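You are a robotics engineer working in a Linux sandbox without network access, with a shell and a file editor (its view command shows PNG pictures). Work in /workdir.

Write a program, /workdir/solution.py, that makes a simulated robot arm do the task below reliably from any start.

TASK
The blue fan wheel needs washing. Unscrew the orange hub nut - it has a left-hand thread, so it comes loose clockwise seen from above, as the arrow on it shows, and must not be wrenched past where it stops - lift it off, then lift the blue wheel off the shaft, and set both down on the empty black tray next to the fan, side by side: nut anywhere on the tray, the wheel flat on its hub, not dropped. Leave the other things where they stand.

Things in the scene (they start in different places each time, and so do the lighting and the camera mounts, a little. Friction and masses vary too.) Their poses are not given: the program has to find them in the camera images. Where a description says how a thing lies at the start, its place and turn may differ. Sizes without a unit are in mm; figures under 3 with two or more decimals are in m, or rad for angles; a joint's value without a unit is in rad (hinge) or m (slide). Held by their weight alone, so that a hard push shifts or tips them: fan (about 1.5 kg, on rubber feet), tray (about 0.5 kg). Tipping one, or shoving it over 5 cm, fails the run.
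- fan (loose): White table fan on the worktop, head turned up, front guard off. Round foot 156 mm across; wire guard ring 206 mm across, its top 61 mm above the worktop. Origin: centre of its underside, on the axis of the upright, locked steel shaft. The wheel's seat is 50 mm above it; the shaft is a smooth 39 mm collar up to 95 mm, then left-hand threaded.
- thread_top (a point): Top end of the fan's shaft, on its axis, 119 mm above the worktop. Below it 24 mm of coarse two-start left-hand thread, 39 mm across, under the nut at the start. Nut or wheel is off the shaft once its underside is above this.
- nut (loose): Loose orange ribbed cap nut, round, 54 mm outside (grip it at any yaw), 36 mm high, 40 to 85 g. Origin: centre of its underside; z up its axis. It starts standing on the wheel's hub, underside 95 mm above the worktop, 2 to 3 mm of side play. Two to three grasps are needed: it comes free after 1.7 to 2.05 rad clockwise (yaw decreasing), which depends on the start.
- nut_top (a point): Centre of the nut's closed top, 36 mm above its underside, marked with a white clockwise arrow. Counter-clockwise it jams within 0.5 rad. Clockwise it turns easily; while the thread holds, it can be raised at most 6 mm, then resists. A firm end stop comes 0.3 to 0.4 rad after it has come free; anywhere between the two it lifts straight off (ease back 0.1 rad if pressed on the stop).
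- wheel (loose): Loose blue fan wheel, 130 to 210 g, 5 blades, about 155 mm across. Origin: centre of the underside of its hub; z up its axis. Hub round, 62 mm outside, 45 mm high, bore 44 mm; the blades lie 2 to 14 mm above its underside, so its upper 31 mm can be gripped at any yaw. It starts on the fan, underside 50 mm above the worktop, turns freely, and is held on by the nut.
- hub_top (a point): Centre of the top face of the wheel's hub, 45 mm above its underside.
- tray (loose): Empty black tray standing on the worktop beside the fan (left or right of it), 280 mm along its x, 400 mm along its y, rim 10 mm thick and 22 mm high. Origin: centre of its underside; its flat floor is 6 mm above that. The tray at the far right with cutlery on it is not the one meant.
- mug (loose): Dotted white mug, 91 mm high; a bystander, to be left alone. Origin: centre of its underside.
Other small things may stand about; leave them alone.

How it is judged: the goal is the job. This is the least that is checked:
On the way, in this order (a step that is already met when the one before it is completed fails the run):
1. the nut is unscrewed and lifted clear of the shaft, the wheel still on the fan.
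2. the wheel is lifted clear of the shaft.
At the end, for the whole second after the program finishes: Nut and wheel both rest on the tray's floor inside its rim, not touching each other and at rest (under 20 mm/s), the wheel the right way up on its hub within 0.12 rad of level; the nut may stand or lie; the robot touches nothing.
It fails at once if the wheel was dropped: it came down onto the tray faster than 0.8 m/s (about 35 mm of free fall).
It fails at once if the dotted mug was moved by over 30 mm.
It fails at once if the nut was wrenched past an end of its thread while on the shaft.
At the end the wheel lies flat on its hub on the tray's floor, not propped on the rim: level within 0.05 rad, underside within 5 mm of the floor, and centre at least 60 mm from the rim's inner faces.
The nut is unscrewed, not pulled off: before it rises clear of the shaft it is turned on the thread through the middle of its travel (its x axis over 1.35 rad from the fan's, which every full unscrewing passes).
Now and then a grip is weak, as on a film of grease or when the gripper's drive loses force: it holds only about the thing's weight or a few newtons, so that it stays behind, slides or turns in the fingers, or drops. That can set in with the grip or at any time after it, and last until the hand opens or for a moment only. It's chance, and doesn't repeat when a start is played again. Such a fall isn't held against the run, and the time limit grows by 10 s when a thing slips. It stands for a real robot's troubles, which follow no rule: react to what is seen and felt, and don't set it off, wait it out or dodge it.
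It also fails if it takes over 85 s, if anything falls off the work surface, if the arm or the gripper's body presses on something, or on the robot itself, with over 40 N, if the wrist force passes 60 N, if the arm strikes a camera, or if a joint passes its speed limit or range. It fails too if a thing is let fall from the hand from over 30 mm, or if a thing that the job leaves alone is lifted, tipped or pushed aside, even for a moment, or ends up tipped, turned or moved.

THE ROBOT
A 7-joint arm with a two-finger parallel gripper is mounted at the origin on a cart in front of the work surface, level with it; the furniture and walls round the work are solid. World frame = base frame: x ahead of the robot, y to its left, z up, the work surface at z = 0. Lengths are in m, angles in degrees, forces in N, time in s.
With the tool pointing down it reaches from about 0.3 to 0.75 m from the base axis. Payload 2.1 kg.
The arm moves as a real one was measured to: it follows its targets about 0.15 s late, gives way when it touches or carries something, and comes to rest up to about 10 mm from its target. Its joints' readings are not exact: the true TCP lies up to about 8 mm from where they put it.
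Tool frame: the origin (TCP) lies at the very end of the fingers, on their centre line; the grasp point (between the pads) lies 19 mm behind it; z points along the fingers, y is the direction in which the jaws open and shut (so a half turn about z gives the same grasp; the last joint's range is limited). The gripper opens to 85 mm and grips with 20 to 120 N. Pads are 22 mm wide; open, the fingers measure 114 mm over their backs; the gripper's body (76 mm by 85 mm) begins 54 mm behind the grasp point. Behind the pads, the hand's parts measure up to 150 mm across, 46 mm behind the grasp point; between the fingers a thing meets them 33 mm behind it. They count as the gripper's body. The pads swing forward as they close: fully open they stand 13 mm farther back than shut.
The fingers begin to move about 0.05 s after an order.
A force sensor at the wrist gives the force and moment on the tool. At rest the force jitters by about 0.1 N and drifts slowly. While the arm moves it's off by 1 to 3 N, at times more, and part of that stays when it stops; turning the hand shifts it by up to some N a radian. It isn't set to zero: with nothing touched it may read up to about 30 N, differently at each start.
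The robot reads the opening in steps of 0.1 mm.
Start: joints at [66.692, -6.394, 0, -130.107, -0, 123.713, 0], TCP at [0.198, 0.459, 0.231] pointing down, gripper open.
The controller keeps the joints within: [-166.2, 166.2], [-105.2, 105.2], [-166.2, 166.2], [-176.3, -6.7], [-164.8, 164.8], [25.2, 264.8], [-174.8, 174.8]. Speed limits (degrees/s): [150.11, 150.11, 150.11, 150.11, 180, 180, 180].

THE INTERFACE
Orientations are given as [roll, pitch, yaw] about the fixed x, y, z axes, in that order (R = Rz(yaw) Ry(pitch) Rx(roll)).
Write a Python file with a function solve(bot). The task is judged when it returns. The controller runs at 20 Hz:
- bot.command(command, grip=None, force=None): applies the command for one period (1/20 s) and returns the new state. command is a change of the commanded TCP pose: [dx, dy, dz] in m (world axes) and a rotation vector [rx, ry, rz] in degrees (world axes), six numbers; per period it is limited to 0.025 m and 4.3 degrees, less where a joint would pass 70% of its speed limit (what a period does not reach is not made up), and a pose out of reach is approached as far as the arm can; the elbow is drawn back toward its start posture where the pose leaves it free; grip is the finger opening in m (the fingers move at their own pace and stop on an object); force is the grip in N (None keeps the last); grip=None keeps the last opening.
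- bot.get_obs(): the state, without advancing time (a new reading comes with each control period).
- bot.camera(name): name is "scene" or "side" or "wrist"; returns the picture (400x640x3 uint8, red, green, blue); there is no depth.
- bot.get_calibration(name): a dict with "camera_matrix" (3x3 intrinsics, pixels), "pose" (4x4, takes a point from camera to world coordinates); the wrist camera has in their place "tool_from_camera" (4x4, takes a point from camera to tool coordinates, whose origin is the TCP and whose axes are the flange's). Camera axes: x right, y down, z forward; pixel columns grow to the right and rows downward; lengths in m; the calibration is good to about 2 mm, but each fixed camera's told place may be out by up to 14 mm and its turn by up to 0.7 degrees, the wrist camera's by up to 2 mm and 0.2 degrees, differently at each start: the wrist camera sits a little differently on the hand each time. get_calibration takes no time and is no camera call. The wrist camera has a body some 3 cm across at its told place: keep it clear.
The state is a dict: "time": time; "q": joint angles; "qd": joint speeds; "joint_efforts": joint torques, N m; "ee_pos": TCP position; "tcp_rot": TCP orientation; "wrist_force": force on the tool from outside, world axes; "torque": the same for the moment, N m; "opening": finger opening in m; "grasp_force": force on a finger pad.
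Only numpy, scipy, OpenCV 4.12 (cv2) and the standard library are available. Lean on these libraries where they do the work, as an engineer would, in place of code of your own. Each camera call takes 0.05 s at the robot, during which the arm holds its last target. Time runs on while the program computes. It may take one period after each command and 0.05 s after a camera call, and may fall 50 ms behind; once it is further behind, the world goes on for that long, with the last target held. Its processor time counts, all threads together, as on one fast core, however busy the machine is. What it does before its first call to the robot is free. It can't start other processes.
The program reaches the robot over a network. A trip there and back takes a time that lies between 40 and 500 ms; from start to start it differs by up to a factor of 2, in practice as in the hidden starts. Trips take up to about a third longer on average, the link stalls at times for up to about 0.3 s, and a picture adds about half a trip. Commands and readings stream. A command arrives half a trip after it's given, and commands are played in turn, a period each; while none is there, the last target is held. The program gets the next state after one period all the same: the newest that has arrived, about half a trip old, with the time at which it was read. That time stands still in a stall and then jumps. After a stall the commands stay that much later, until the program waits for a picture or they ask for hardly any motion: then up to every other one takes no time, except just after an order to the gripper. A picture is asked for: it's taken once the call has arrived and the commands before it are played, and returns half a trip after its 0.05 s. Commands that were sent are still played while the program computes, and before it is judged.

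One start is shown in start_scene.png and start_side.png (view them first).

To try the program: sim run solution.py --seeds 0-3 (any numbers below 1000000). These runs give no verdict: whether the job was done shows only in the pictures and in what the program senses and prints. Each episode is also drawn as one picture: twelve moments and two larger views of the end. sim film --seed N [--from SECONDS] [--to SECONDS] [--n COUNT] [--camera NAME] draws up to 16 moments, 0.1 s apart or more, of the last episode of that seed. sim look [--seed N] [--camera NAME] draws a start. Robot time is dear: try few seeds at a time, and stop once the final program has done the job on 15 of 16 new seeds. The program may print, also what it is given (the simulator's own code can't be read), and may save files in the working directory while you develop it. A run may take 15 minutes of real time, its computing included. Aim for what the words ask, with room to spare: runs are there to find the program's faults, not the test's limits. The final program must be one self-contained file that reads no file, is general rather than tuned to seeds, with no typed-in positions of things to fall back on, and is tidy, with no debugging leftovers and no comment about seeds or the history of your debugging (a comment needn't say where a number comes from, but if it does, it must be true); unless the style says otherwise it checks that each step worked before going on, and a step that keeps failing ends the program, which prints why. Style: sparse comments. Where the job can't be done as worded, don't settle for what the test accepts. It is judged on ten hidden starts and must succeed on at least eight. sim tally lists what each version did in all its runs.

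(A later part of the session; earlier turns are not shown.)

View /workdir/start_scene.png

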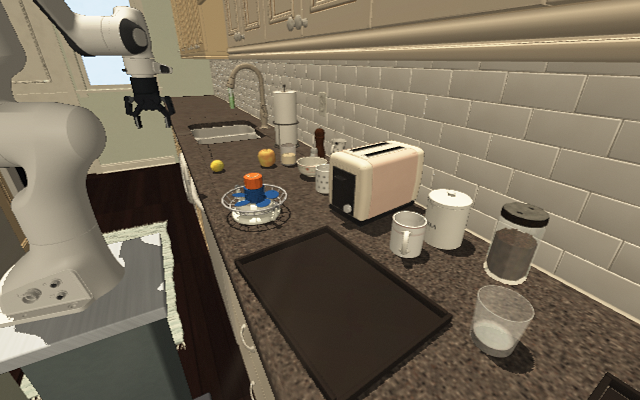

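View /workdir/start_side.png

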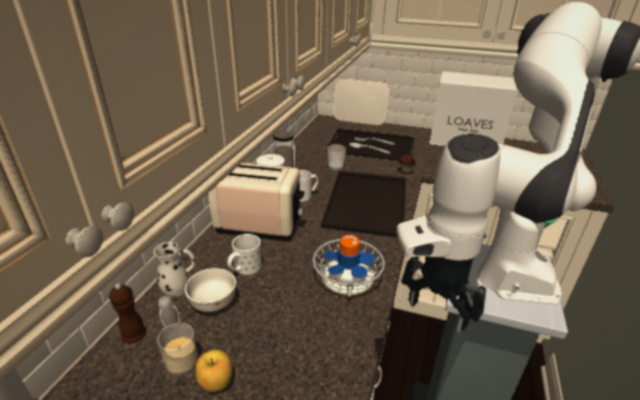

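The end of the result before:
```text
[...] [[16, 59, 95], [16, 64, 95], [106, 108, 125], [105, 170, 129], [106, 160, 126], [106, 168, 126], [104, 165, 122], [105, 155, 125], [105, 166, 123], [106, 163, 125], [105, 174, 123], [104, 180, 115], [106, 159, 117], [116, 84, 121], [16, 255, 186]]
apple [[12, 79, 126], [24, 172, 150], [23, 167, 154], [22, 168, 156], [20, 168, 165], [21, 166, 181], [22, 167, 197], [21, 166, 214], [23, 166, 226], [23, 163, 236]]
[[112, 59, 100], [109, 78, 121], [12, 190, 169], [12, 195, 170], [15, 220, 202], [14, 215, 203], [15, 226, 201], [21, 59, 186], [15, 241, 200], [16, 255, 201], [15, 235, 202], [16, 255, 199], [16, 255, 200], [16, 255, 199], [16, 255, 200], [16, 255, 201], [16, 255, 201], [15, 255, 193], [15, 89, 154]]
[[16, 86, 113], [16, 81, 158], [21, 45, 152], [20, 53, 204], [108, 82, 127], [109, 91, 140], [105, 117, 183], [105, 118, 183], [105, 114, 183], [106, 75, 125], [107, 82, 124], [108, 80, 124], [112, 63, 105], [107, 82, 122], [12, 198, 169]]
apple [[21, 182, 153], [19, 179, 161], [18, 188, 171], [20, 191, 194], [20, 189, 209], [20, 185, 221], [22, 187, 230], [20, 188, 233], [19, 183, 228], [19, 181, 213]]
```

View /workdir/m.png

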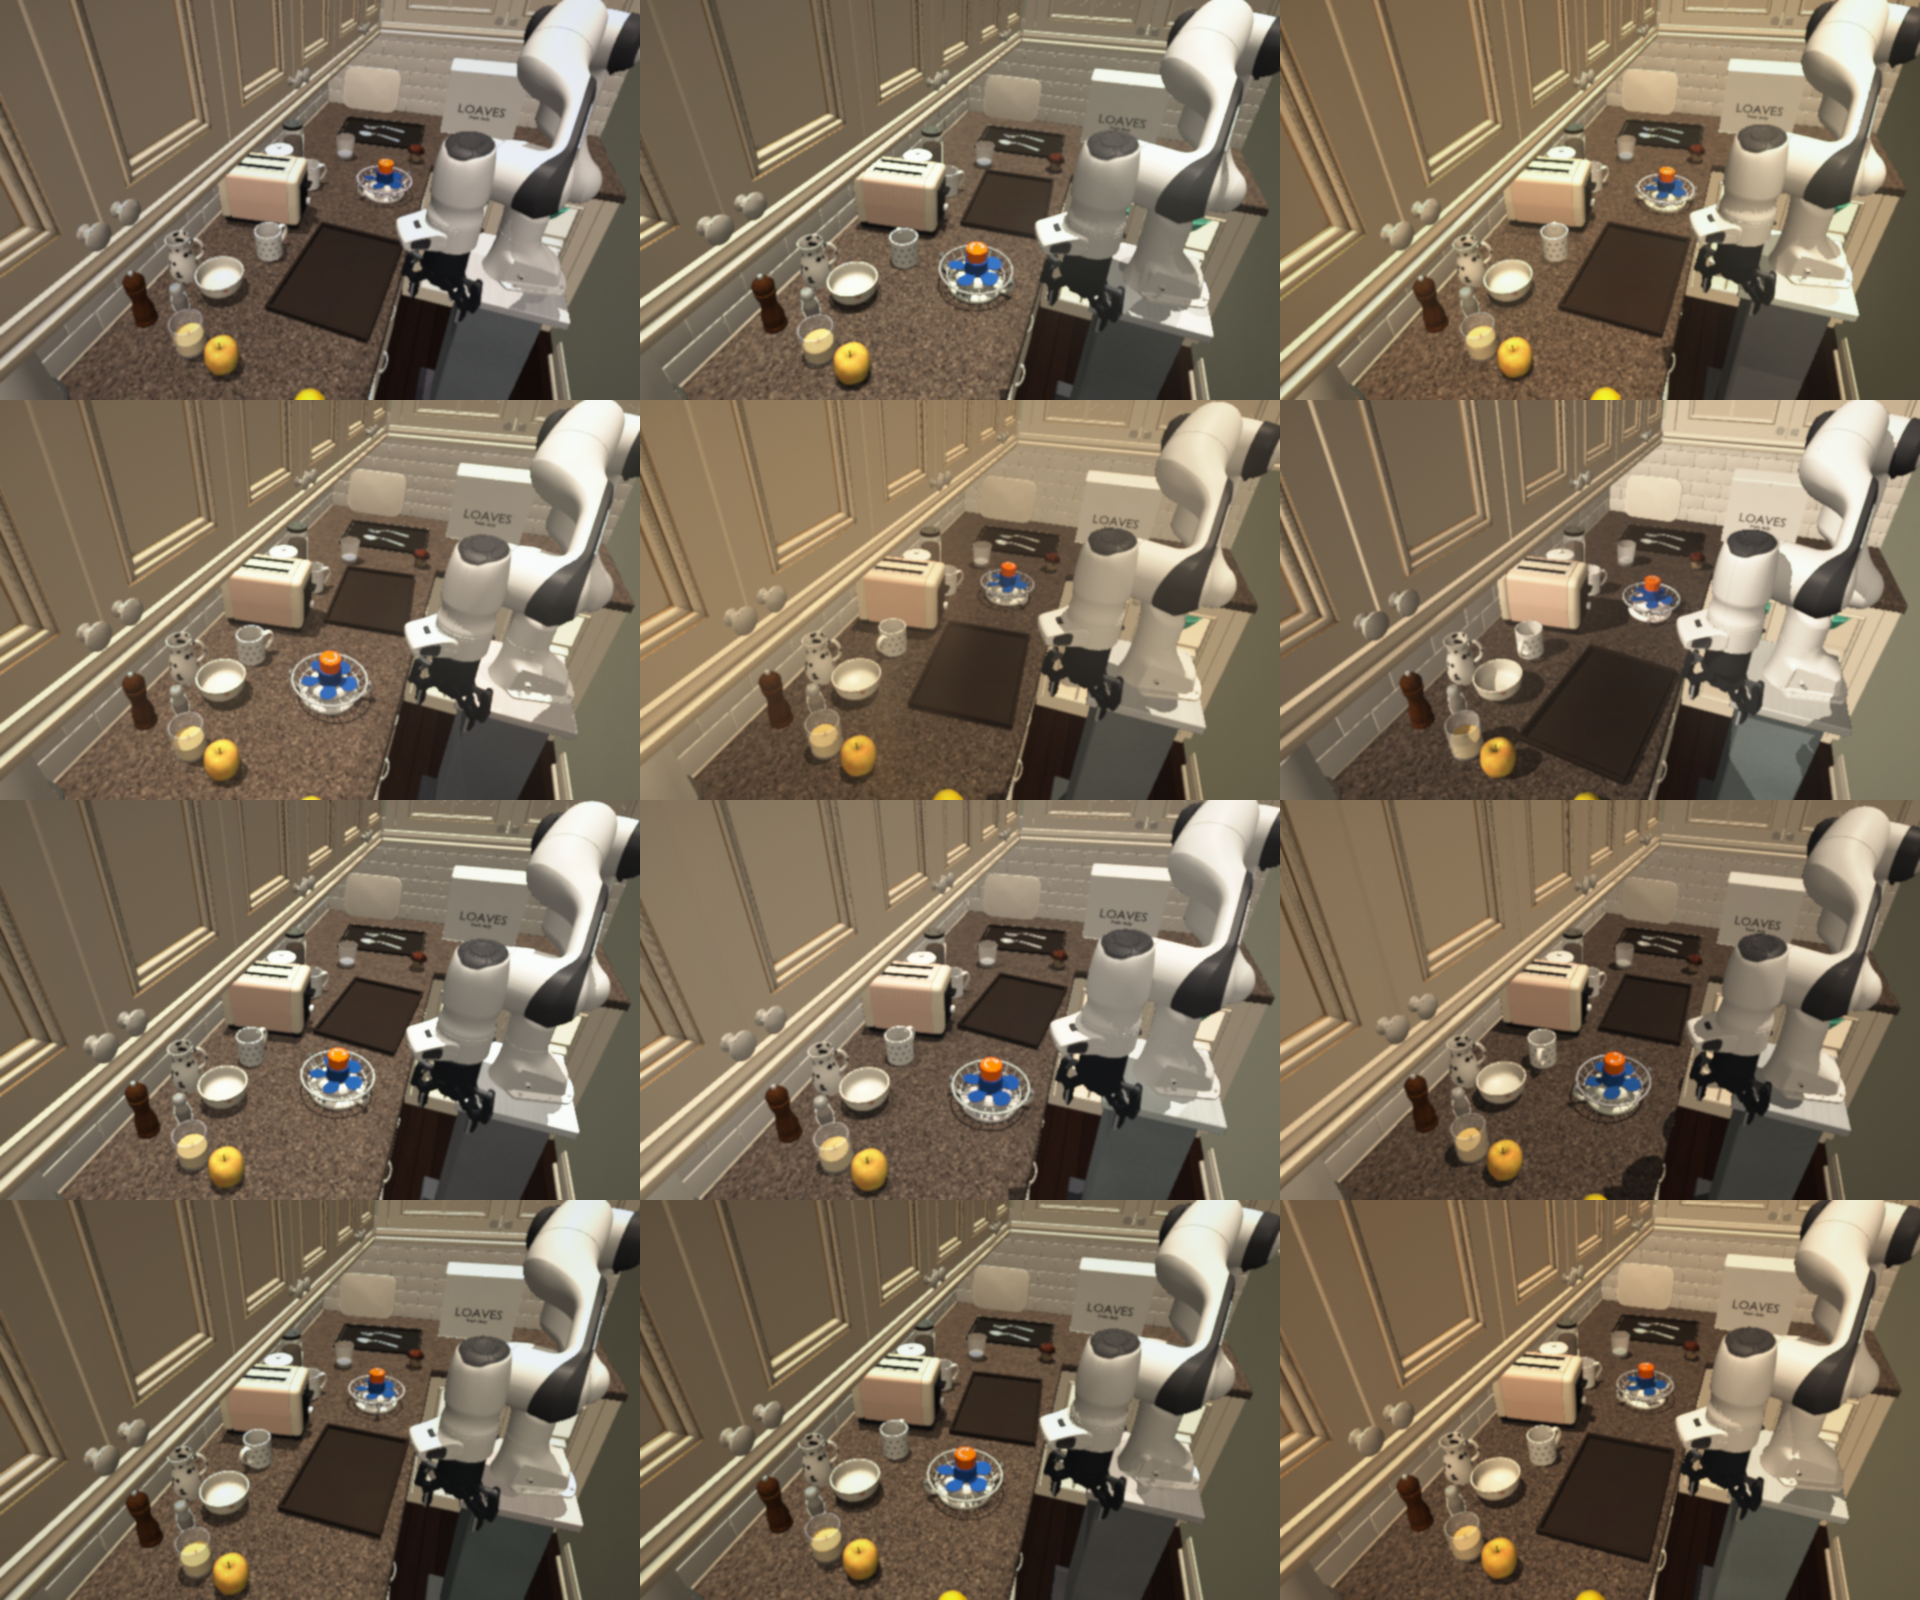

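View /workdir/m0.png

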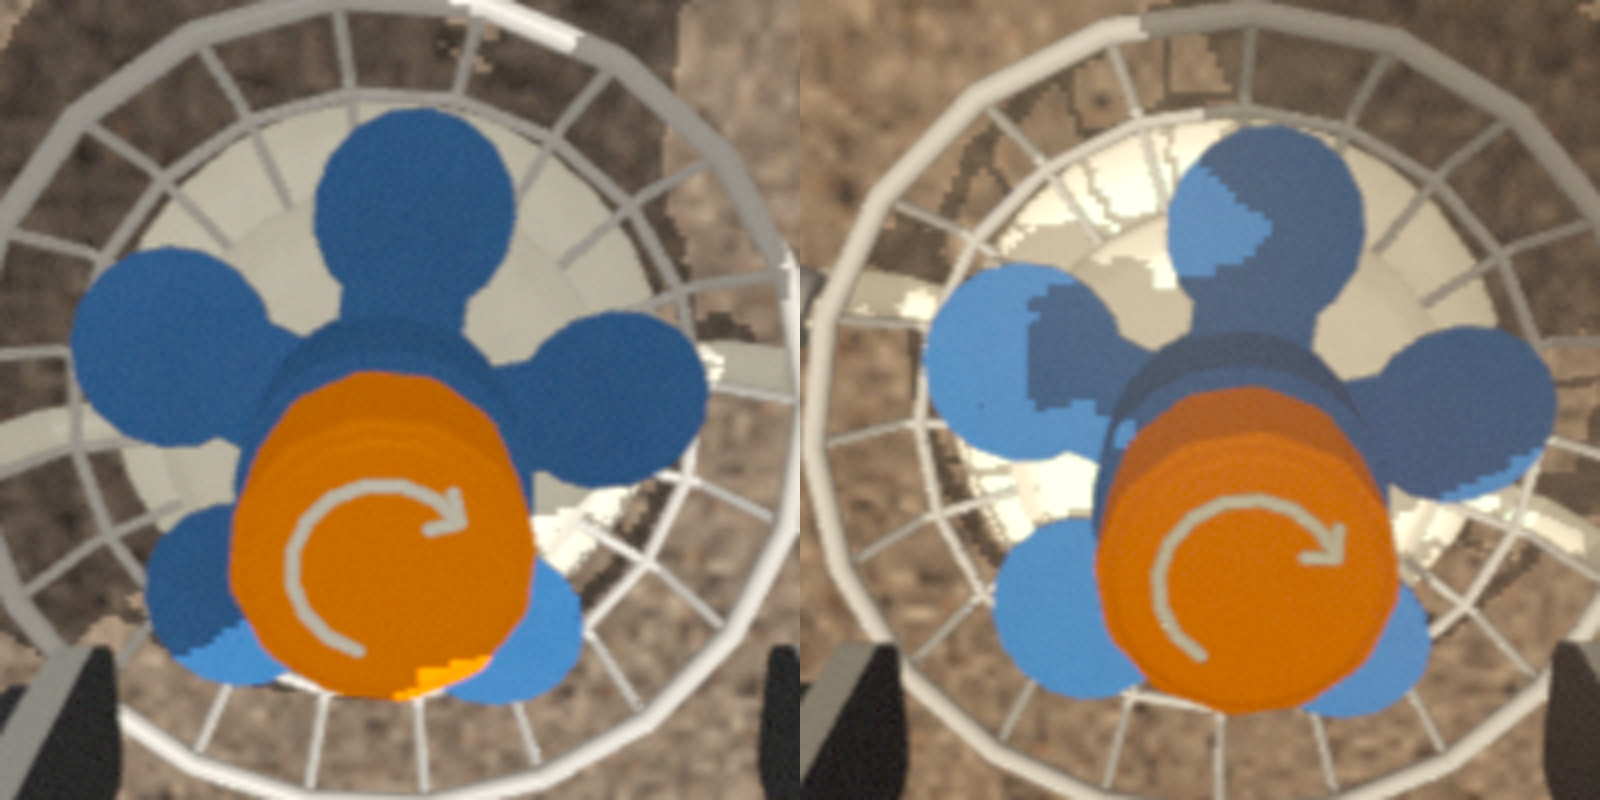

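```bash
cd /workdir; cat > v.py <<'E'
"""Unscrew the fan's hub nut, lift the wheel off, and set both down on the tray."""
from dataclasses import dataclass

import cv2
import numpy as np
from scipy.optimize import least_squares
from scipy.spatial.transform import Rotation as Rot

cv2.setNumThreads(1)

UP = np.array([0.0, 0.0, 1.0])
NUT_RADIUS, NUT_HEIGHT = 0.027, 0.036
HUB_RADIUS, HUB_HEIGHT, WHEEL_RADIUS = 0.031, 0.045, 0.078
WHEEL_SEAT, NUT_SEAT, SHAFT_TOP = 0.050, 0.095, 0.119
GUARD_RADIUS, GUARD_TOP = 0.103, 0.061
TRAY_HALF = np.array([0.140, 0.200])
TRAY_RIM, TRAY_TOP, TRAY_FLOOR = 0.010, 0.022, 0.006


class Failure(Exception):
    pass


# ---------------------------------------------------------------- vision

@dataclass
class Pose:
    pos: np.ndarray
    rot: Rot

    @property
    def axis(self):
        return self.rot.apply(UP)

    @property
    def tilt(self):
        return np.arccos(np.clip(self.axis[2], -1, 1))

    def at(self, points):
        return self.rot.apply(points) + self.pos

    def local(self, points):
        return self.rot.inv().apply(points - self.pos)

    def inv(self):
        return Pose(self.local(np.zeros(3)), self.rot.inv())

    def __mul__(self, other):
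        return Pose(self.at(other.pos), self.rot * other.rot)


def from_matrix(matrix):
    return Pose(matrix[:3, 3].copy(), Rot.from_matrix(matrix[:3, :3]))


def about_z(angle):
    return Rot.from_rotvec(angle * UP)


def flat_distance(a, b):
    return np.linalg.norm(a[:2] - b[:2])


class View:
    """A picture with the pose it was taken from."""

    def __init__(self, image, intrinsics, camera):
        self.image, self.intrinsics, self.camera = image, intrinsics, camera
        inverse = camera.inv()
        self.matrix = intrinsics @ np.c_[inverse.rot.as_matrix(), inverse.pos]

    def project(self, points):
        p = points @ self.matrix[:, :3].T + self.matrix[:, 3]
        return p[..., :2] / p[..., 2:]

    def ray(self, pixel):
        return self.camera.rot.apply(np.linalg.solve(self.intrinsics, [*pixel, 1.0]))

    def on_plane(self, pixel, z):
        ray = self.ray(pixel)
        return self.camera.pos + ray * (z - self.camera.pos[2]) / ray[2]

    def rectify(self, image, centre, scale, size):
        """The level plane through centre; columns run along x and rows along y."""
        x, y = centre[:2] - scale * (np.array(size) - 1) / 2
        plane = np.array([[scale, 0, x], [0, scale, y], [0, 0, centre[2]], [0, 0, 1]])
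        return cv2.warpPerspective(image, self.matrix @ plane, size,
                                   flags=cv2.INTER_LINEAR | cv2.WARP_INVERSE_MAP,
                                   borderMode=cv2.BORDER_REPLICATE)

    def blobs(self, part, min_area):
        hsv = cv2.cvtColor(cv2.GaussianBlur(self.image, (3, 3), 0.6), cv2.COLOR_RGB2HSV)
        contours, _ = cv2.findContours(cv2.inRange(hsv, *part.colour),
                                       cv2.RETR_EXTERNAL, cv2.CHAIN_APPROX_NONE)
        contours = [c[:, 0] for c in contours if cv2.contourArea(c) > min_area]
        return sorted(contours, key=cv2.contourArea, reverse=True)


def ring(radius, z, count=32):
    a = np.linspace(0, 2 * np.pi, count, endpoint=False)
    return np.c_[radius * np.cos(a), radius * np.sin(a), np.full(count, z)]


def cylinder(radius, height):
    return np.r_[ring(radius, -height / 2), ring(radius, height / 2)]


def wheel_hulls(reach=0.055, radius=0.0225, pitch=0.22, stalk=0.014):
    level = [0, 0, 0.008 - HUB_HEIGHT / 2]
    pitched = Rot.from_rotvec([pitch, 0, 0])
    blade = pitched.apply(ring(radius, 0) + [reach, 0, 0]) + level
    neck = pitched.apply([[x, y, 0] for x in (0.025, reach) for y in (-stalk, stalk)]) + level
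    turns = [about_z(k * 2 * np.pi / 5) for k in range(5)]
    return [cylinder(HUB_RADIUS, HUB_HEIGHT)] + [t.apply(h) for t in turns for h in (blade, neck)]


@dataclass
class Part:
    """Its pose is that of the middle of the cylinder that is gripped."""
    name: str
    colour: tuple
    hulls: list
    radius: float
    height: float
    grip_force: float
    grip_depth: float
    spins: tuple

    def lowest(self, pose):
        return pose.at(np.vstack(self.hulls))[:, 2].min()


NUT = Part("nut", ((4, 150, 70), (24, 255, 255)), [cylinder(NUT_RADIUS, NUT_HEIGHT)],
           NUT_RADIUS, NUT_HEIGHT, 35, 0.012, (0.0,))
WHEEL = Part("wheel", ((96, 45, 35), (122, 255, 255)), wheel_hulls(),
             HUB_RADIUS, HUB_HEIGHT, 60, 0.001, (0.0, 0.42, 0.84))
NORMALS = ring(1, 0, 64)[:, :2].T


def fit_outline(view, part, outline, start, may_tilt):
    """Match the part's silhouette to an outline; returns the pose and the share that fits."""
    support = (outline[::max(1, len(outline) // 120)] @ NORMALS)

    def pose(x):
        tilt = Rot.from_rotvec([x[4], x[5], 0] if may_tilt else [0, 0, 0])
        return Pose(start.pos + 0.01 * x[:3], tilt * start.rot * about_z(x[3]))

    def gaps(x):
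        p = pose(x)
        rot = p.rot.as_matrix().T
        hulls = [(view.project(h @ rot + p.pos) @ NORMALS).max(0) for h in part.hulls]
        return np.min([(support - h).max(1) for h in hulls], axis=0) + 0.5

    def residuals(x):
        return np.r_[gaps(x), x[3] * (100 if part is NUT else 0)]

    x = np.zeros(6 if may_tilt else 4)
    for loss, scale in (("soft_l1", 2.0), ("cauchy", 1.0)):
        x = least_squares(residuals, x, loss=loss, f_scale=scale, max_nfev=15, ftol=1e-3).x
    return pose(x), np.mean(np.exp(-(gaps(x) / 2) ** 2))


def arrow_image(view, nut):
    """The arrow on the nut's top as seen from straight above."""
    saturation = cv2.cvtColor(view.image, cv2.COLOR_RGB2HSV)[..., 1]
    top = view.rectify(saturation, nut.at(UP * NUT_HEIGHT / 2), 0.0005, (101, 101))
    disc = cv2.circle(np.zeros_like(top), (50, 50), 45, 1, -1)
    pale = np.clip(0.8 * np.median(top[disc > 0]) - top, 0, None) * disc
    return cv2.GaussianBlur(pale.astype(np.float32), (0, 0), 1.5)


def arrow_turn(before, after):
    """Clockwise turn between two arrow images, and how well they match."""
    padded = cv2.copyMakeBorder(after, 6, 6, 6, 6, cv2.BORDER_CONSTANT)

    def match(degrees):
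        turned = cv2.warpAffine(before, cv2.getRotationMatrix2D((50, 50), degrees, 1), (101, 101))
        return cv2.matchTemplate(padded, turned, cv2.TM_CCORR_NORMED).max()

    rough = max(range(-60, 210, 6), key=match)
    best = max(np.arange(rough - 5, rough + 5, 0.5), key=match)
    return np.radians(best), match(best)


def find_tray(views, centre, span, turns, scale):
    """The tray-sized rectangle that is darker than the worktop along all four sides."""
    half = np.round(TRAY_HALF / scale).astype(int)
    band = round(0.016 / scale)
    reach = np.round(np.array(span) / scale).astype(int)
    size = tuple(int(n) for n in 2 * (half + reach + 4 * band + round(0.05 / scale)) + 1)
    middle = (np.array(size) - 1) // 2
    level = np.array([centre[0], centre[1], TRAY_TOP / 2])
    maps = [v.rectify(np.log(cv2.cvtColor(v.image, cv2.COLOR_RGB2GRAY) + np.float32(8)),
                      level, scale, size) for v in views]
    best = (-np.inf, None)
    for turn in turns:
        spin = cv2.getRotationMatrix2D(middle.astype(float), np.degrees(turn), 1)
        top = cv2.warpAffine(np.mean(maps, axis=0), spin, size, borderMode=cv2.BORDER_REPLICATE)
        sides = []
        for k in (0, 1):
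            across = np.eye(2, dtype=int)[k]
            strip = cv2.blur(top, tuple(int(n) for n in np.where(across, band | 1, 2 * half + 1)))
            for sign in (-1, 1):
                outer, inner = (
                    strip[y - reach[1]:y + reach[1] + 1, x - reach[0]:x + reach[0] + 1]
                    for x, y in (middle + sign * across * (half + d * (band // 2 + 1)) for d in (1, -1)))
                sides.append(outer - inner)
        score = np.mean(np.tanh(np.array(sides) / 0.6), axis=0) + np.min(sides, axis=0)
        _, peak, _, where = cv2.minMaxLoc(score)
        if peak > best[0]:
            shift = about_z(turn).apply([*((where - reach) * scale), 0])
            best = (peak, Pose(level * [1, 1, 0] + shift, about_z(turn)))
    return best
E
cat > t.py <<'E'
from v import *
import pickle,time,sys
np.set_printoptions(precision=1,suppress=True,linewidth=200)
def views(t):
    D=pickle.load(open(f'd/r{t}.pkl','rb'));V=[]
    for n,im,o,k in D['pics']:
        c=D['cal'][n]
        cam=from_matrix(c['pose']) if n!='wrist' else Pose(o['ee_pos'],Rot.from_euler('xyz',o['tcp_rot'],degrees=True))*from_matrix(c['tool_from_camera'])
        V.append(View(im,c['camera_matrix'],cam))
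    return V
def draw(v,part,p,im):
    for h in part.hulls: cv2.polylines(im,[np.int32(cv2.convexHull(np.float32(v.project(p.at(h))))*16)],True,(0,255,0),1,cv2.LINE_AA,4)
if __name__=='__main__':
  out=[]
  for t in ('20642665','22605867'):
    V=views(t)
    for v in V[:2]:
        b=v.blobs(WHEEL,30);print([(cv2.contourArea(c),v.on_plane(c.mean(0),.065)*1e3) for c in b])
    f=V[0].on_plane(V[0].blobs(WHEEL,30)[0].mean(0),.065)
    for vs in (V[:1],V[1:2],V[:2]):
        t0=time.time();s,p=find_tray(vs,f,(.1,.62),np.radians(np.arange(-15,16,3)),.006);print(s,p.pos*1e3,p.rot.as_rotvec(degrees=True),time.time()-t0)
    t0=time.time();s,p=find_tray(V[2:3],p.pos,(.05,.05),np.radians(np.arange(-15,16,1.5)),.003);print(s,p.pos*1e3,p.rot.as_rotvec(degrees=True),time.time()-t0)
    ref=None
    for v in V[3:]:
        c=min(v.blobs(NUT,300),key=lambda c:flat_distance(v.on_plane(c.mean(0),.113),f))
        t0=time.time();p,q=fit_outline(v,NUT,c,Pose(v.on_plane(c.mean(0),.113),Rot.identity()),False)
        a=arrow_image(v,p); ref=a if ref is None else ref; t1=time.time()
        tr=arrow_turn(ref,a);t2=time.time()
        p2,q2=fit_outline(v,NUT,c,p,True)
        c=np.vstack(v.blobs(WHEEL,200))
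        w,qw=max((fit_outline(v,WHEEL,c,Pose(p.pos-UP*.0405,about_z(s)),False) for s in WHEEL.spins),key=lambda r:r[1])
        print(p.pos*1e3,round(q,2),np.round(tr,3).tolist(),p2.pos*1e3,round(p2.tilt,2),'wheel',w.pos*1e3,round(qw,2),[round(x,3) for x in (t1-t0,t2-t1,time.time()-t2)])
    v=V[7]; im=v.image.copy()
    c=np.vstack(v.blobs(WHEEL,200))
    w,qw=max((fit_outline(v,WHEEL,c,Pose(p.pos-UP*.0405,about_z(s)),False) for s in WHEEL.spins),key=lambda r:r[1])
    draw(v,WHEEL,w,im);out.append(cv2.resize(im[100:300,220:420,::-1],None,fx=4,fy=4))
  cv2.imwrite('m.png',np.hstack(out))
E
OMP_NUM_THREADS=1 python3 t.py
```

View /workdir/m.png

```text
[(1404.5, array([ 463.6, -255.3,   65. ]))]
[(408.0, array([ 456.1, -197. ,   65. ]))]
0.40219902992248535 [421.6 332.7   0. ] [0. 0. 0.] 0.01584315299987793
1.3982136249542236 [465.3 285.5   0. ] [0. 0. 3.] 0.013045310974121094
0.7124344706535339 [465.3 285.5   0. ] [0. 0. 3.] 0.016185760498046875
1.0565625429153442 [484.7 259.5   0. ] [0. 0. 3.] 0.022417545318603516
[ 470.6 -252.6  111. ] 0.95 [0.0, 1.0] [ 470.1 -252.5  112.4] 0.03 wheel [ 469.4 -253.4   78.6] 0.73 [0.018, 0.058, 0.128]
[ 470.8 -251.1  112.2] 0.93 [-0.009, 0.995] [ 470.2 -251.2  113.5] 0.05 wheel [ 469.8 -252.1   77.6] 0.68 [0.013, 0.058, 0.15]
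[ 470.  -249.7  112.8] 0.94 [-0.017, 0.995] [ 469.9 -250.1  113.6] 0.03 wheel [ 470.2 -251.6   77.5] 0.69 [0.014, 0.057, 0.128]
[ 469.5 -252.9  112.4] 0.91 [0.0, 0.993] [ 468.9 -251.8  114.4] 0.08 wheel [ 468.8 -252.    78.4] 0.68 [0.013, 0.057, 0.11]
[ 470.  -249.3  113.4] 0.92 [-0.017, 0.992] [ 470.  -249.7  114. ] 0.03 wheel [ 470.  -251.3   77.5] 0.65 [0.012, 0.06, 0.143]
[ 470.  -249.5  113.2] 0.93 [-0.017, 0.994] [ 469.9 -250.   114.2] 0.04 wheel [ 470.1 -251.4   77.8] 0.67 [0.014, 0.058, 0.153]
[ 470.  -249.5  113. ] 0.79 [-0.009, 0.807] [ 470.1 -249.7  113.5] 0.03 wheel [ 470.2 -251.4   77.6] 0.67 [0.013, 0.058, 0.172]
[(416.0, array([460.6, 210.8,  65. ]))]
[(769.5, array([457.8, 234.7,  65. ]))]
0.9438869953155518 [ 478.6 -197.2    0. ] [0. 0. 0.] 0.011864423751831055
0.9127903580665588 [ 466.6 -191.2    0. ] [0. 0. 0.] 0.012176275253295898
0.893369734287262 [ 475.5 -192.5    0. ] [-0. -0. -3.] 0.015543937683105469
1.0299577713012695 [ 478.1 -201.7    0. ] [-0. -0. -3.] 0.021799087524414062
[473.9 223.2 107. ] 0.94 [0.0, 1.0] [472.9 223.2 109.3] 0.05 wheel [472.  222.6  76.5] 0.73 [0.012, 0.058, 0.144]
[472.3 224.1 110.6] 0.91 [-0.017, 0.997] [471.3 224.  112.3] 0.06 wheel [471.3 223.6  76.3] 0.71 [0.011, 0.058, 0.139]
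[473.  227.2 111.3] 0.92 [-0.017, 0.994] [472.5 226.2 113.2] 0.07 wheel [473.3 225.1  76. ] 0.64 [0.011, 0.058, 0.119]
[468.9 223.7 111.8] 0.94 [-0.009, 0.991] [468.6 224.1 112.8] 0.03 wheel [468.9 224.6  76.8] 0.71 [0.013, 0.06, 0.132]
[472.7 227.6 111.6] 0.9 [-0.009, 0.993] [472.3 226.6 113.2] 0.08 wheel [473.  225.5  76.1] 0.61 [0.012, 0.059, 0.134]
[472.7 227.7 111.2] 0.91 [-0.017, 0.993] [472.1 226.5 113.6] 0.09 wheel [473.1 225.5  76.3] 0.6 [0.011, 0.056, 0.127]
[472.8 227.9 110.5] 0.67 [1.475, 0.678] [472.1 226.3 113. ] 0.11 wheel [473.  225.5  76.3] 0.62 [0.016, 0.056, 0.145]
```

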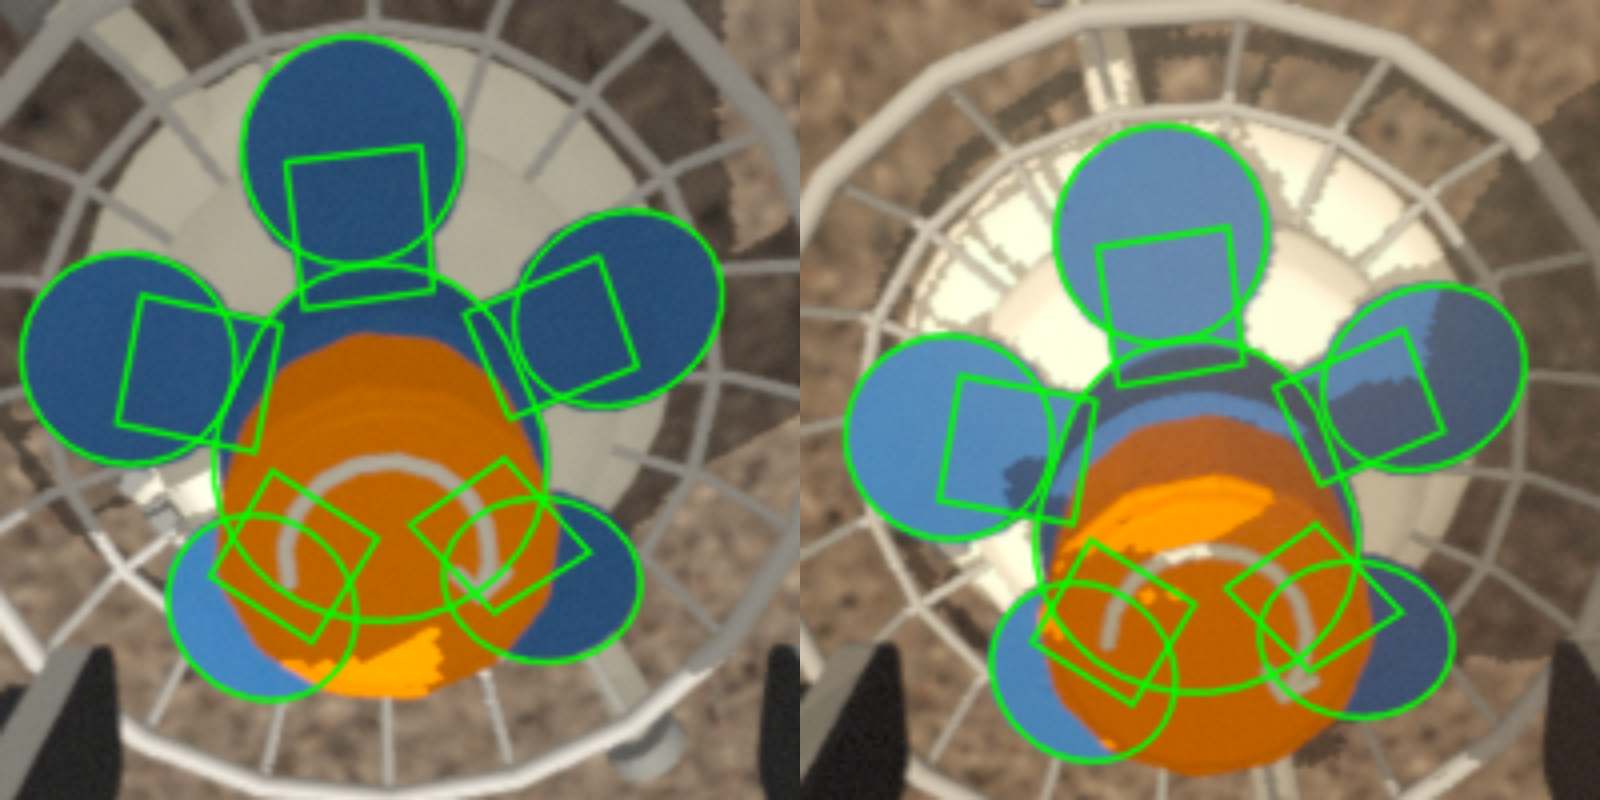

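```bash
cd /workdir; sed -i 's/reach=0.055, radius=0.0225/reach=0.056, radius=0.0232/' v.py; cat > rest.py <<'E'


def sight(view, part, near):
    """Pose of a part that may lie any way up; None if it is not in the picture."""
    blobs = view.blobs(part, 250)
    blobs.sort(key=lambda b: flat_distance(view.on_plane(b.mean(0), near[2]), near))
    if part is WHEEL and blobs:
        blobs = [np.vstack(blobs)]
    for outline in blobs[:3]:
        centre = view.on_plane(outline.mean(0), near[2])
        pose, share = max((fit_outline(view, part, outline, Pose(centre, about_z(s)), False)
                           for s in part.spins), key=lambda f: f[1])
        if share < 0.8:
            starts = [Pose(pose.pos, Rot.from_rotvec(t) * pose.rot) for t in part.tilts]
            tilted, better = max((fit_outline(view, part, outline, s, True) for s in starts),
                                 key=lambda f: f[1])
            if better > share + 0.08:
                pose, share = tilted, better
        hue = np.median(view.hsv[..., 0][cv2.fillPoly(
            np.zeros(view.hsv.shape[:2], np.uint8), [outline], 1) > 0])
        DBG(part.name, 'sight', pose.pos * 1e3, pose.tilt, share, hue)
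        if share > 0.5 and -0.015 < part.lowest(pose) < SHAFT_TOP + 0.015:
            yield pose


# ---------------------------------------------------------------- arm

def hand_down(yaw):
    return Rot.from_euler("xyz", [np.pi, 0, yaw])


class Arm:
    def __init__(self, bot):
        self.bot = bot
        self.obs = bot.get_obs()
        self.goal = self.sent = self.tool
        self.rising = 0.0
        self.trip = 0.5

    @property
    def tool(self):
        return Pose(np.array(self.obs["ee_pos"]), Rot.from_euler("xyz", self.obs["tcp_rot"], degrees=True))

    @property
    def force(self):
        return np.array(self.obs["wrist_force"])

    def look(self, name="wrist"):
        asked = self.obs["time"]
        image = self.bot.camera(name)
        self.obs = self.bot.get_obs()
        if name != "wrist":
            self.trip = min(self.trip, self.obs["time"] - asked)
        calibration = self.bot.get_calibration(name)
        camera = (self.tool * from_matrix(np.array(calibration["tool_from_camera"])) if name == "wrist"
                  else from_matrix(np.array(calibration["pose"])))
        return View(image, np.array(calibration["camera_matrix"]), camera)

    def step(self, goal=None, **gripper):
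        goal = goal or self.goal
        # Joint friction makes the hand lag and lean on vertical moves; aim off to cancel it.
        self.rising = np.clip(self.rising + (goal.pos[2] - self.goal.pos[2]) / 0.003, -1, 1)
        outward = goal.pos * [1, 1, 0] / np.linalg.norm(goal.pos[:2])
        aim = Pose(goal.pos + self.rising * (0.002 * UP - 0.004 * outward),
                   Rot.from_rotvec(self.rising * 0.02 * np.cross(UP, outward)) * goal.rot)
        shift = aim.pos - self.sent.pos
        turn = (aim.rot * self.sent.rot.inv()).as_rotvec(degrees=True)
        shift /= max(1, np.linalg.norm(shift) / 0.024)
        turn /= max(1, np.linalg.norm(turn) / 4.2)
        self.goal = goal
        self.sent = Pose(self.sent.pos + shift, Rot.from_rotvec(turn, degrees=True) * self.sent.rot)
        self.obs = self.bot.command([*shift, *turn], **gripper)

    def settle(self):
        start = self.obs["time"]
        since, last = start, self.tool
        while self.obs["time"] < start + self.trip + 1.2:
            self.step()
            now, tool = self.obs["time"], self.tool
            if np.linalg.norm(tool.pos - last.pos) > 0.0004 or (tool.rot * last.rot.inv()).magnitude() > 0.004:
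                since, last = now, tool
            if now > start + self.trip + 0.15 and now > since + 0.12:
                return

    def move(self, points, rot=None, speed=0.22, turn_speed=0.85, stop=None, max_force=15):
        """Follow the points and settle; False if stop() or an unexpected force ended it."""
        start, rest = self.goal, self.force
        path = np.vstack([start.pos, points])
        along = np.r_[0, np.cumsum(np.linalg.norm(np.diff(path, axis=0), axis=1) + 1e-9)]
        turn = ((start.rot if rot is None else rot) * start.rot.inv()).as_rotvec()
        duration = max(along[-1] / speed, np.linalg.norm(turn) / turn_speed, 1.5 * np.sqrt(along[-1]), 0.1)
        for t in np.linspace(0, 1, int(np.ceil(duration / PERIOD)) + 1)[1:]:
            s = t * t * (3 - 2 * t)
            pos = np.array([np.interp(s * along[-1], along, column) for column in path.T])
            self.step(Pose(pos, Rot.from_rotvec(s * turn) * start.rot))
            if np.linalg.norm(self.force - rest) > max_force:
                DBG('force stop', self.force - rest)
                self.move(self.tool.pos, max_force=np.inf)
                return False
            if stop and stop():
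                self.settle()
                return False
        self.settle()
        return True

    def shift(self, offset, **options):
        return self.move(self.goal.pos + offset, **options)

    def travel(self, pos, rot):
        """Move the empty hand, passing above the fan and the things beside it."""
        here, points = self.goal.pos, [pos]
        if flat_distance(here, pos) > 0.05:
            points = [[*p[:2], max(p[2], TRAVEL_HEIGHT)] for p in (here, pos)] + points
        if not self.move(points, rot, speed=0.3):
            raise Failure("the hand met an obstacle")

    def correct(self, wanted):
        for _ in range(2):
            error = wanted - self.tool.pos
            DBG('err', error * 1e3)
            if not 0.002 < np.linalg.norm(error) < 0.015:
                break
            rising = self.rising
            self.goal = Pose(self.goal.pos + error, self.goal.rot)
            self.settle()

    def grip(self, opening, force=None):
        start = since = self.obs["time"]
        last = self.obs["opening"]
        self.step(grip=opening, force=force)
        while self.obs["time"] < start + self.trip + 2:
            self.step()
            now = self.obs["time"]
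            if abs(self.obs["opening"] - last) > 0.0004:
                since, last = now, self.obs["opening"]
            there = last > opening - 0.002 if opening else self.obs["grasp_force"] > 1 or last < 0.002
            if there and now > since + 0.12:
                return


# ---------------------------------------------------------------- job

class Job:
    def __init__(self, bot):
        self.arm = Arm(bot)
        self.fan = self.tray = self.arrow = None
        self.ground = 0.0
        self.turn_goal = FIRST_TRY
        self.poses = {}

    def say(self, text):
        print(f"{self.arm.obs['time']:5.1f} s  {text}")

    def survey(self):
        arm = self.arm
        views = [arm.look("scene"), arm.look("side")]
        blue = [(cv2.contourArea(b), v.on_plane(b.mean(0), GUARD_TOP)) for v in views for b in v.blobs(WHEEL, 60)]
        blue = [b for b in blue if 0.3 < np.linalg.norm(b[1][:2]) < 0.75]
        if not blue:
            raise Failure("no blue wheel in sight")
        self.fan = max(blue, key=lambda b: b[0])[1]
        guesses = [find_tray(v, self.fan, (0.1, 0.62), np.radians(range(-20, 21, 4)), 0.006) for v in views]
        for _, guess in sorted(guesses, key=lambda g: -g[0]):
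            view = self.view_from(guess.pos, OVERVIEW_HEIGHT)
            score, self.tray = find_tray(view, guess.pos, (0.08, 0.1), np.radians(range(-24, 25, 2)), 0.003)
            DBG('tray', [(g[0], g[1].pos) for g in guesses], score, self.tray.pos)
            if score > 0.4 and flat_distance(self.tray.pos, self.fan) > GUARD_RADIUS + TRAY_HALF[0]:
                break
        else:
            raise Failure("no empty tray in sight")

        near = np.array([*self.fan[:2], NUT_SEAT + NUT_HEIGHT / 2])
        for _ in range(3):
            view = self.view_from(near, near[2] + HOVER, LAST_TRY / 2)
            nut = next(sight(view, NUT, near), None)
            if nut and abs(nut.pos[2] - near[2]) < 0.012:
                break
        else:
            raise Failure("no nut in sight on the fan")
        self.fan, self.ground = nut.pos, nut.pos[2] - near[2]
        self.arrow = arrow_image(view, nut)
        self.poses = {"nut": nut, "wheel": Pose(nut.pos - UP * (NUT_HEIGHT + HUB_HEIGHT) / 2, Rot.identity())}
        self.say(f"fan at {self.fan[:2].round(3)}, tray at {self.tray.pos[:2].round(3)}")

    def view_from(self, point, height, yaw=0.0):
        # High views stay back from the wall cupboards.
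        back = 0.04 if height >= OVERVIEW_HEIGHT else 0.0
        self.arm.travel(np.array([point[0] - back, point[1], height]), hand_down(yaw))
        return self.arm.look()

    def plausible(self, part, pose):
        by_fan = flat_distance(pose.pos, self.fan) < GUARD_RADIUS + part.reach
        return by_fan or part.lowest(pose) - self.ground < 0.03

    def spot_part(self, view, part, near):
        return next((p for p in sight(view, part, near) if self.plausible(part, p)), None)

    def locate(self, part):
        """Find the part where it was last known to be, or else search for it."""
        near = self.poses[part.name].pos
        for search in (None, near, self.tray.pos, self.fan):
            if search is not None:
                found = self.spot_part(self.view_from(search, OVERVIEW_HEIGHT), part, near * [1, 1, 0] + 0.03 * UP)
                if not found:
                    continue
                near = found.pos
            if not 0.28 < np.linalg.norm(near[:2]) < 0.78:
                raise Failure(f"the {part.name} lies out of reach")
            by_fan = flat_distance(near, self.fan) < 0.13
            height = max(near[2] + HOVER, TRAVEL_HEIGHT if by_fan else 0.13)
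            found = self.spot_part(self.view_from(near, height), part, near)
            if found and flat_distance(found.pos, near) < 0.04:
                self.poses[part.name] = found
                return found
        raise Failure(f"the {part.name} is nowhere to be seen")

    def on_shaft(self, part, pose):
        return flat_distance(pose.pos, self.fan) < 0.01 and part.lowest(pose) - self.ground < SHAFT_TOP

    def gripping(self, part):
        return abs(self.arm.obs["opening"] - 2 * part.radius) < 0.008

    def grasp_attitude(self, part, pose):
        """Jaws across the cylinder, with the fingers as clear of other things as may be."""
        if self.on_shaft(part, pose):
            return hand_down(0)
        if pose.tilt > 0.15:
            yaw = (np.arctan2(pose.axis[1], pose.axis[0]) + np.pi / 2) % np.pi - np.pi / 2
            lean = np.cross(UP, pose.axis) / np.sin(pose.tilt) * min(pose.tilt, 0.6)
            return Rot.from_rotvec(lean * (part is WHEEL)) * hand_down(yaw)
        other = WHEEL if part is NUT else NUT

        def room(yaw):
            fingers = pose.pos + about_z(yaw).apply([[0, y, 0] for y in (-0.057, -0.043, 0.043, 0.057)])
            to_fan = np.linalg.norm((fingers - self.fan)[:, :2], axis=1)
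            to_other = np.linalg.norm((fingers - self.poses[other.name].pos)[:, :2], axis=1)
            gaps = [abs(to_fan - GUARD_RADIUS), to_fan - HUB_RADIUS, to_other - other.radius]
            if part is NUT:
                gaps.append(abs((abs(self.tray.local(fingers)[:, :2]) - TRAY_HALF).max(1) + TRAY_RIM / 2))
            return min(np.min(gaps), 0.03) - 0.002 * abs(yaw)

        return hand_down(max(np.radians(range(-90, 91, 10)), key=room))

    def grasp(self, part, pose, rot):
        arm = self.arm
        approach = rot.apply(UP)
        tcp = pose.pos + part.grip_depth * approach
        tcp[2] = max(tcp[2], self.ground + 0.008)
        arm.travel(tcp - (HOVER + part.grip_depth) * approach, rot)
        if arm.move(tcp, speed=0.09, max_force=8):
            arm.correct(tcp)
            arm.grip(0.0, part.grip_force)
            if self.gripping(part):
                self.held = arm.tool.inv() * pose
                return True
        self.say(f"missed the {part.name}")
        self.let_go()
        return False

    def let_go(self):
        self.arm.grip(OPEN)
        self.arm.shift(-0.07 * self.arm.goal.rot.apply(UP), max_force=25)

    def in_hand(self, part):
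        """Look at the gripped part: the view and its pose, or None if it is gone."""
        view = self.arm.look()
        expected = self.arm.tool * self.held
        blobs = [b for b in view.blobs(part, 250)
                 if part is WHEEL or np.linalg.norm(b.mean(0) - view.project(expected.pos)) < 90]
        if not blobs or not self.gripping(part):
            return view, None
        spins = part.spins if part is WHEEL else (0.0,)
        starts = [Pose(expected.pos - sag * UP, expected.rot * about_z(s)) for s in spins for sag in (0, 0.015)]
        pose, share = max((fit_outline(view, part, np.vstack(blobs), s, False) for s in starts), key=lambda f: f[1])
        DBG(part.name, 'held', self.arm.tool.local(pose.pos) * 1e3, pose.pos * 1e3, share, self.arm.obs['opening'], self.arm.obs['grasp_force'])
        if share < 0.3:
            return view, None
        self.held = self.arm.tool.inv() * pose
        return view, pose

    def nut_turn(self, view, nut):
        turn, match = arrow_turn(self.arrow, arrow_image(view, nut))
        DBG('turn', turn, match)
        if match < 0.7:
            raise Failure("cannot read the arrow on the nut")
        return turn

    def twist(self, angle):
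        """Turn the hand clockwise, slowly at the end; ease back and return False on a stop."""
        arm = self.arm
        rest = arm.obs["torque"][2]

        def resists():
            return arm.obs["torque"][2] - rest > STOP_TORQUE

        for piece, rate in ((angle - 0.2, 0.8), (min(angle, 0.2), 0.35)):
            if piece > 0:
                done = arm.shift(0, rot=about_z(-piece) * arm.goal.rot, turn_speed=rate, stop=resists)
                DBG('twist', piece, arm.obs['torque'][2] - rest)
                if not done or resists():
                    self.say("the nut resists turning: easing back")
                    lag = (arm.tool.rot * arm.goal.rot.inv()).as_rotvec()[2]
                    arm.shift(0, rot=about_z(lag + 0.13) * arm.goal.rot)
                    return False
        return True

    def unscrew(self, nut):
        """Turn and test-lift by turns; True once the nut has risen out of its thread."""
        arm = self.arm
        turned = self.nut_turn(arm.look(), nut)
        if not self.grasp(NUT, nut, hand_down(max(LAST_TRY - turned, 0) - LAST_TRY / 2)):
            return False
        view, nut = self.in_hand(NUT)
        for _ in range(4):
            if not nut:
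                break
            turned = self.nut_turn(view, nut)
            unhindered = self.twist(self.turn_goal - turned)
            rest, gripped_at = arm.force, self.held.pos[2]
            arm.shift(TEST_LIFT * UP, speed=0.03)
            pull = (rest - arm.force)[2]
            view, nut = self.in_hand(NUT)
            if nut:
                turned = self.nut_turn(view, nut)
                rise = NUT.lowest(nut) - self.ground - NUT_SEAT
                self.say(f"nut turned {turned:.2f} rad, rises {rise * 1e3:.0f} mm at {pull:.1f} N")
                if rise > FREE_RISE and pull < HELD_PULL:
                    self.turn_goal = turned
                    return True
            arm.shift(-TEST_LIFT * UP, speed=0.04)
            if not nut or self.held.pos[2] - gripped_at > 0.004 or (unhindered and turned < self.turn_goal - 0.12):
                self.say("the nut slipped in the fingers")
                break
            if not unhindered:
                self.turn_goal = turned
                break
            self.turn_goal = min(turned + TURN_STEP, LAST_TRY)
        self.let_go()
        return False

    def clear_height(self, part, point):
        """How high the part's underside must be carried at this place."""
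        beyond = flat_distance(point, self.fan) - part.reach
        return self.ground + np.interp(beyond, [0.035, 0.08, 0.12, 0.16], [SHAFT_TOP + 0.014, 0.09, 0.085, 0.07])

    def lift(self, part):
        arm = self.arm
        pose = arm.tool * self.held
        for _ in range(3):
            rise = self.clear_height(part, pose.pos) - part.lowest(pose)
            if rise < 0.005:
                return True
            arm.shift((rise + 0.003) * UP, speed=0.06, max_force=12, stop=lambda: not self.gripping(part))
            _, pose = self.in_hand(part)
            if not pose or self.held.pos[2] > part.height / 2 - 0.01:
                break
        return False

    def tray_spot(self, part):
        """The nut goes to the tray's far end, the wheel to the end away from the nut."""
        ends = [self.tray.at([0, y, 0]) for y in (-0.085, 0.085)]
        return max(ends, key=lambda p: flat_distance(p, self.fan if self.wheel_on_fan() and part is NUT
                                                     else self.poses["wheel" if part is NUT else "nut"].pos))

    def wheel_on_fan(self):
        return self.on_shaft(WHEEL, self.poses["wheel"])

    def carry(self, part):
        arm = self.arm
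        rot = hand_down(0)
        if part is WHEEL:
            pose = Pose(np.zeros(3), rot) * self.held
            if pose.tilt > 0.08:
                rot = Rot.align_vectors([UP], [pose.axis])[0] * rot
        hanging = Pose(np.zeros(3), rot) * self.held
        start = (arm.goal * self.held).pos
        points = np.linspace(start, self.tray_spot(part), 20)[1:] - hanging.pos
        points[:, 2] = [self.clear_height(part, p + hanging.pos) - part.lowest(hanging) for p in points]
        return arm.move(points, rot, stop=lambda: not self.gripping(part), max_force=12)

    def set_down(self, part):
        arm = self.arm
        _, pose = self.in_hand(part)
        if not pose:
            return False
        gap = part.lowest(pose) - self.ground - TRAY_FLOOR
        if not arm.shift(-(gap - 0.012) * UP, speed=0.09, max_force=8):
            return True
        rest = arm.force
        descent = part.lowest(arm.tool * self.held) - self.ground - TRAY_FLOOR + 0.003
        for _ in range(5):
            free = arm.shift(-descent * UP, speed=0.03, max_force=8)
            DBG('down', (arm.force - rest), part.lowest(arm.tool * self.held) - self.ground)
            if not free or (arm.force - rest)[2] > 2 or not self.gripping(part):
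                break
            descent = 0.004
        return self.gripping(part)

    def deliver(self, part, pose):
        if part is NUT and self.on_shaft(NUT, pose):
            if not self.unscrew(pose):
                return
        elif not self.grasp(part, pose, self.grasp_attitude(part, pose)):
            return
        placed = self.lift(part) and self.carry(part) and self.set_down(part)
        self.say(f"{part.name} set down" if placed else f"lost hold of the {part.name}")
        here = (self.arm.tool * self.held).pos
        self.poses[part.name] = Pose(np.array([*here[:2], pose.pos[2] if flat_distance(here, pose.pos) < 0.02 else 0.03]), Rot.identity())
        self.let_go()

    def on_tray(self, part):
        pose = self.poses[part.name]
        inside = TRAY_HALF - TRAY_RIM - abs(self.tray.local(pose.pos)[:2])
        if part.lowest(pose) - self.ground > TRAY_FLOOR + 0.014:
            return False
        if part is NUT:
            apart = flat_distance(pose.pos, self.tray_spot(WHEEL) if self.wheel_on_fan() else self.poses["wheel"].pos)
            return inside.min() > 0.022 and apart > WHEEL_RADIUS + NUT_RADIUS + 0.015
        return inside.min() > WHEEL_RADIUS + 0.008 and pose.tilt < 0.12

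    def run(self):
        self.survey()
        for part in (NUT, WHEEL):
            self.bring_to_tray(part, self.poses["nut"] if part is NUT else self.locate(WHEEL))
        self.bring_to_tray(NUT, self.locate(NUT))
        self.say("nut and wheel are on the tray")

    def bring_to_tray(self, part, pose):
        for _ in range(ATTEMPTS):
            if self.on_tray(part):
                return
            self.deliver(part, pose)
            pose = self.locate(part)
        if not self.on_tray(part):
            raise Failure(f"could not get the {part.name} onto the tray in {ATTEMPTS} attempts")


def solve(bot):
    try:
        Job(bot).run()
    except Failure as failure:
        print(f"Stopped: {failure}")
E
python3 - <<'E'
s=open('v.py').read()
s=s.replace('''0.010, 0.022, 0.006
''','''0.010, 0.022, 0.006

PERIOD, OPEN, ATTEMPTS = 0.05, 0.085, 5
HOVER, TRAVEL_HEIGHT, OVERVIEW_HEIGHT = 0.06, 0.17, 0.24
# The nut frees at 1.7 to 2.05 rad and stops 0.3 rad or more later: none of these turns reaches the stop.
FIRST_TRY, TURN_STEP, LAST_TRY = 1.90, 0.17, 2.22
STOP_TORQUE, TEST_LIFT, FREE_RISE, HELD_PULL = 0.3, 0.02, 0.011, 4.5
''')
s=s.replace('''        inverse = camera.inv()''','''        self.hsv = cv2.cvtColor(cv2.GaussianBlur(image, (3, 3), 0.6), cv2.COLOR_RGB2HSV)
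        inverse = camera.inv()''')
s=s.replace('''        hsv = cv2.cvtColor(cv2.GaussianBlur(self.image, (3, 3), 0.6), cv2.COLOR_RGB2HSV)
''','').replace('inRange(hsv','inRange(self.hsv')
s=s.replace('''    saturation = cv2.cvtColor(view.image, cv2.COLOR_RGB2HSV)[..., 1]
    top = view.rectify(saturation,''','''    top = view.rectify(view.hsv[..., 1],''')
s=s.replace('''    height: float
''','''    height: float
    reach: float
''').replace('''    spins: tuple
''','''    spins: tuple
    tilts: np.ndarray
''').replace("NUT_HEIGHT, 35, 0.012, (0.0,))","NUT_HEIGHT, NUT_RADIUS, 35, 0.012, (0.0,), np.r_[ring(0.6, 0, 4), ring(1.5, 0, 8)[:4]])").replace("HUB_HEIGHT, 60, 0.001, (0.0, 0.42, 0.84))","HUB_HEIGHT, WHEEL_RADIUS, 60, 0.001, (0.0, 0.42, 0.84), ring(0.4, 0, 4))")
s=s.replace("def find_tray(views,","def find_tray(view,").replace('''    maps = [v.rectify(np.log(cv2.cvtColor(v.image, cv2.COLOR_RGB2GRAY) + np.float32(8)),
                      level, scale, size) for v in views]''','''    grey = np.log(cv2.cvtColor(view.image, cv2.COLOR_RGB2GRAY) + np.float32(8))
    plan = view.rectify(grey, level, scale, size)''').replace("np.mean(maps, axis=0)","plan")
open('work.py','w').write(s+open('rest.py').read())
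E
cat > mk.sh <<'E'
(cat work.py; echo "
np.set_printoptions(precision=3,suppress=True,linewidth=200)
def DBG(*a): print('     ',*[round(float(x),3) if isinstance(x,(float,np.floating)) else x for x in a])
"; cat ${1:-/dev/null} rec.py) > dev.py
E
sh mk.sh; sim run dev.py --seeds 0
```

```text
seed 0: ran (45.99 s, 0.57 s of it while the program computed)
  peaks (forces smoothed over 0.04 s; joint_speed as a share of its limit): {'wrist_N': 10.84, 'joint_speed': 0.57}
  printed:
          tray [(0.40499716997146606, array([0.484, 0.331, 0.   ])), (1.397729516029358, array([0.465, 0.285, 0.   ]))] 1.027 [0.484 0.261 0.   ]
          nut sight [ 470.401 -248.747  112.59 ] 0.0 0.93 16.0
      5.7 s  fan at [ 0.47  -0.249], tray at [0.484 0.261]
          turn -0.009 0.998
          err [0.779 0.398 2.946]
          err [-1.666 -0.514  2.279]
          nut held [ -1.352   0.23  -14.747] [ 472.919 -249.399  115.057] 0.776 0.054 37.375
          turn 0.0 0.994
          twist 1.7 0.077
          twist 0.2 0.075
          nut held [ -1.368   0.39  -14.65 ] [ 469.556 -245.651  137.79 ] 0.769 0.054 39.595
          turn 1.868 0.996
     15.2 s  nut turned 1.87 rad, rises 25 mm at 0.2 N
          nut held [ -1.155   0.393 -14.533] [ 470.109 -245.666  155.654] 0.786 0.054 39.6
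          nut held [ -2.238   0.346 -15.852] [483.538 346.53   85.671] 0.855 0.054 39.597
          down [-1.544 -1.104  6.089] 0.009
     22.5 s  nut set down
          nut sight [479.523 341.532  30.098] 0.0 0.936 18.0
          wheel sight [ 471.785 -251.83    72.41 ] 0.0 0.879 105.0
          err [1.31  0.136 2.048]
          err [ 0.934 -0.398  2.289]
          wheel held [-3.371  0.415 -2.169] [ 471.961 -249.103  159.313] 0.647 0.062 45.077
          wheel held [-3.788  0.371 -3.073] [487.598 177.656  89.807] 0.549 0.062 45.058
          down [-0.266 -0.06   2.642] 0.007
     40.0 s  wheel set down
          wheel sight [485.492 173.114  30.488] 0.0 0.743 103.0
          nut sight [479.551 341.413  30.079] 0.0 0.928 18.0
     44.6 s  nut and wheel are on the tray
    tag 20642665
seed 0 drawn, picture: /workdir/pics/film_5_0.png
1 run
```

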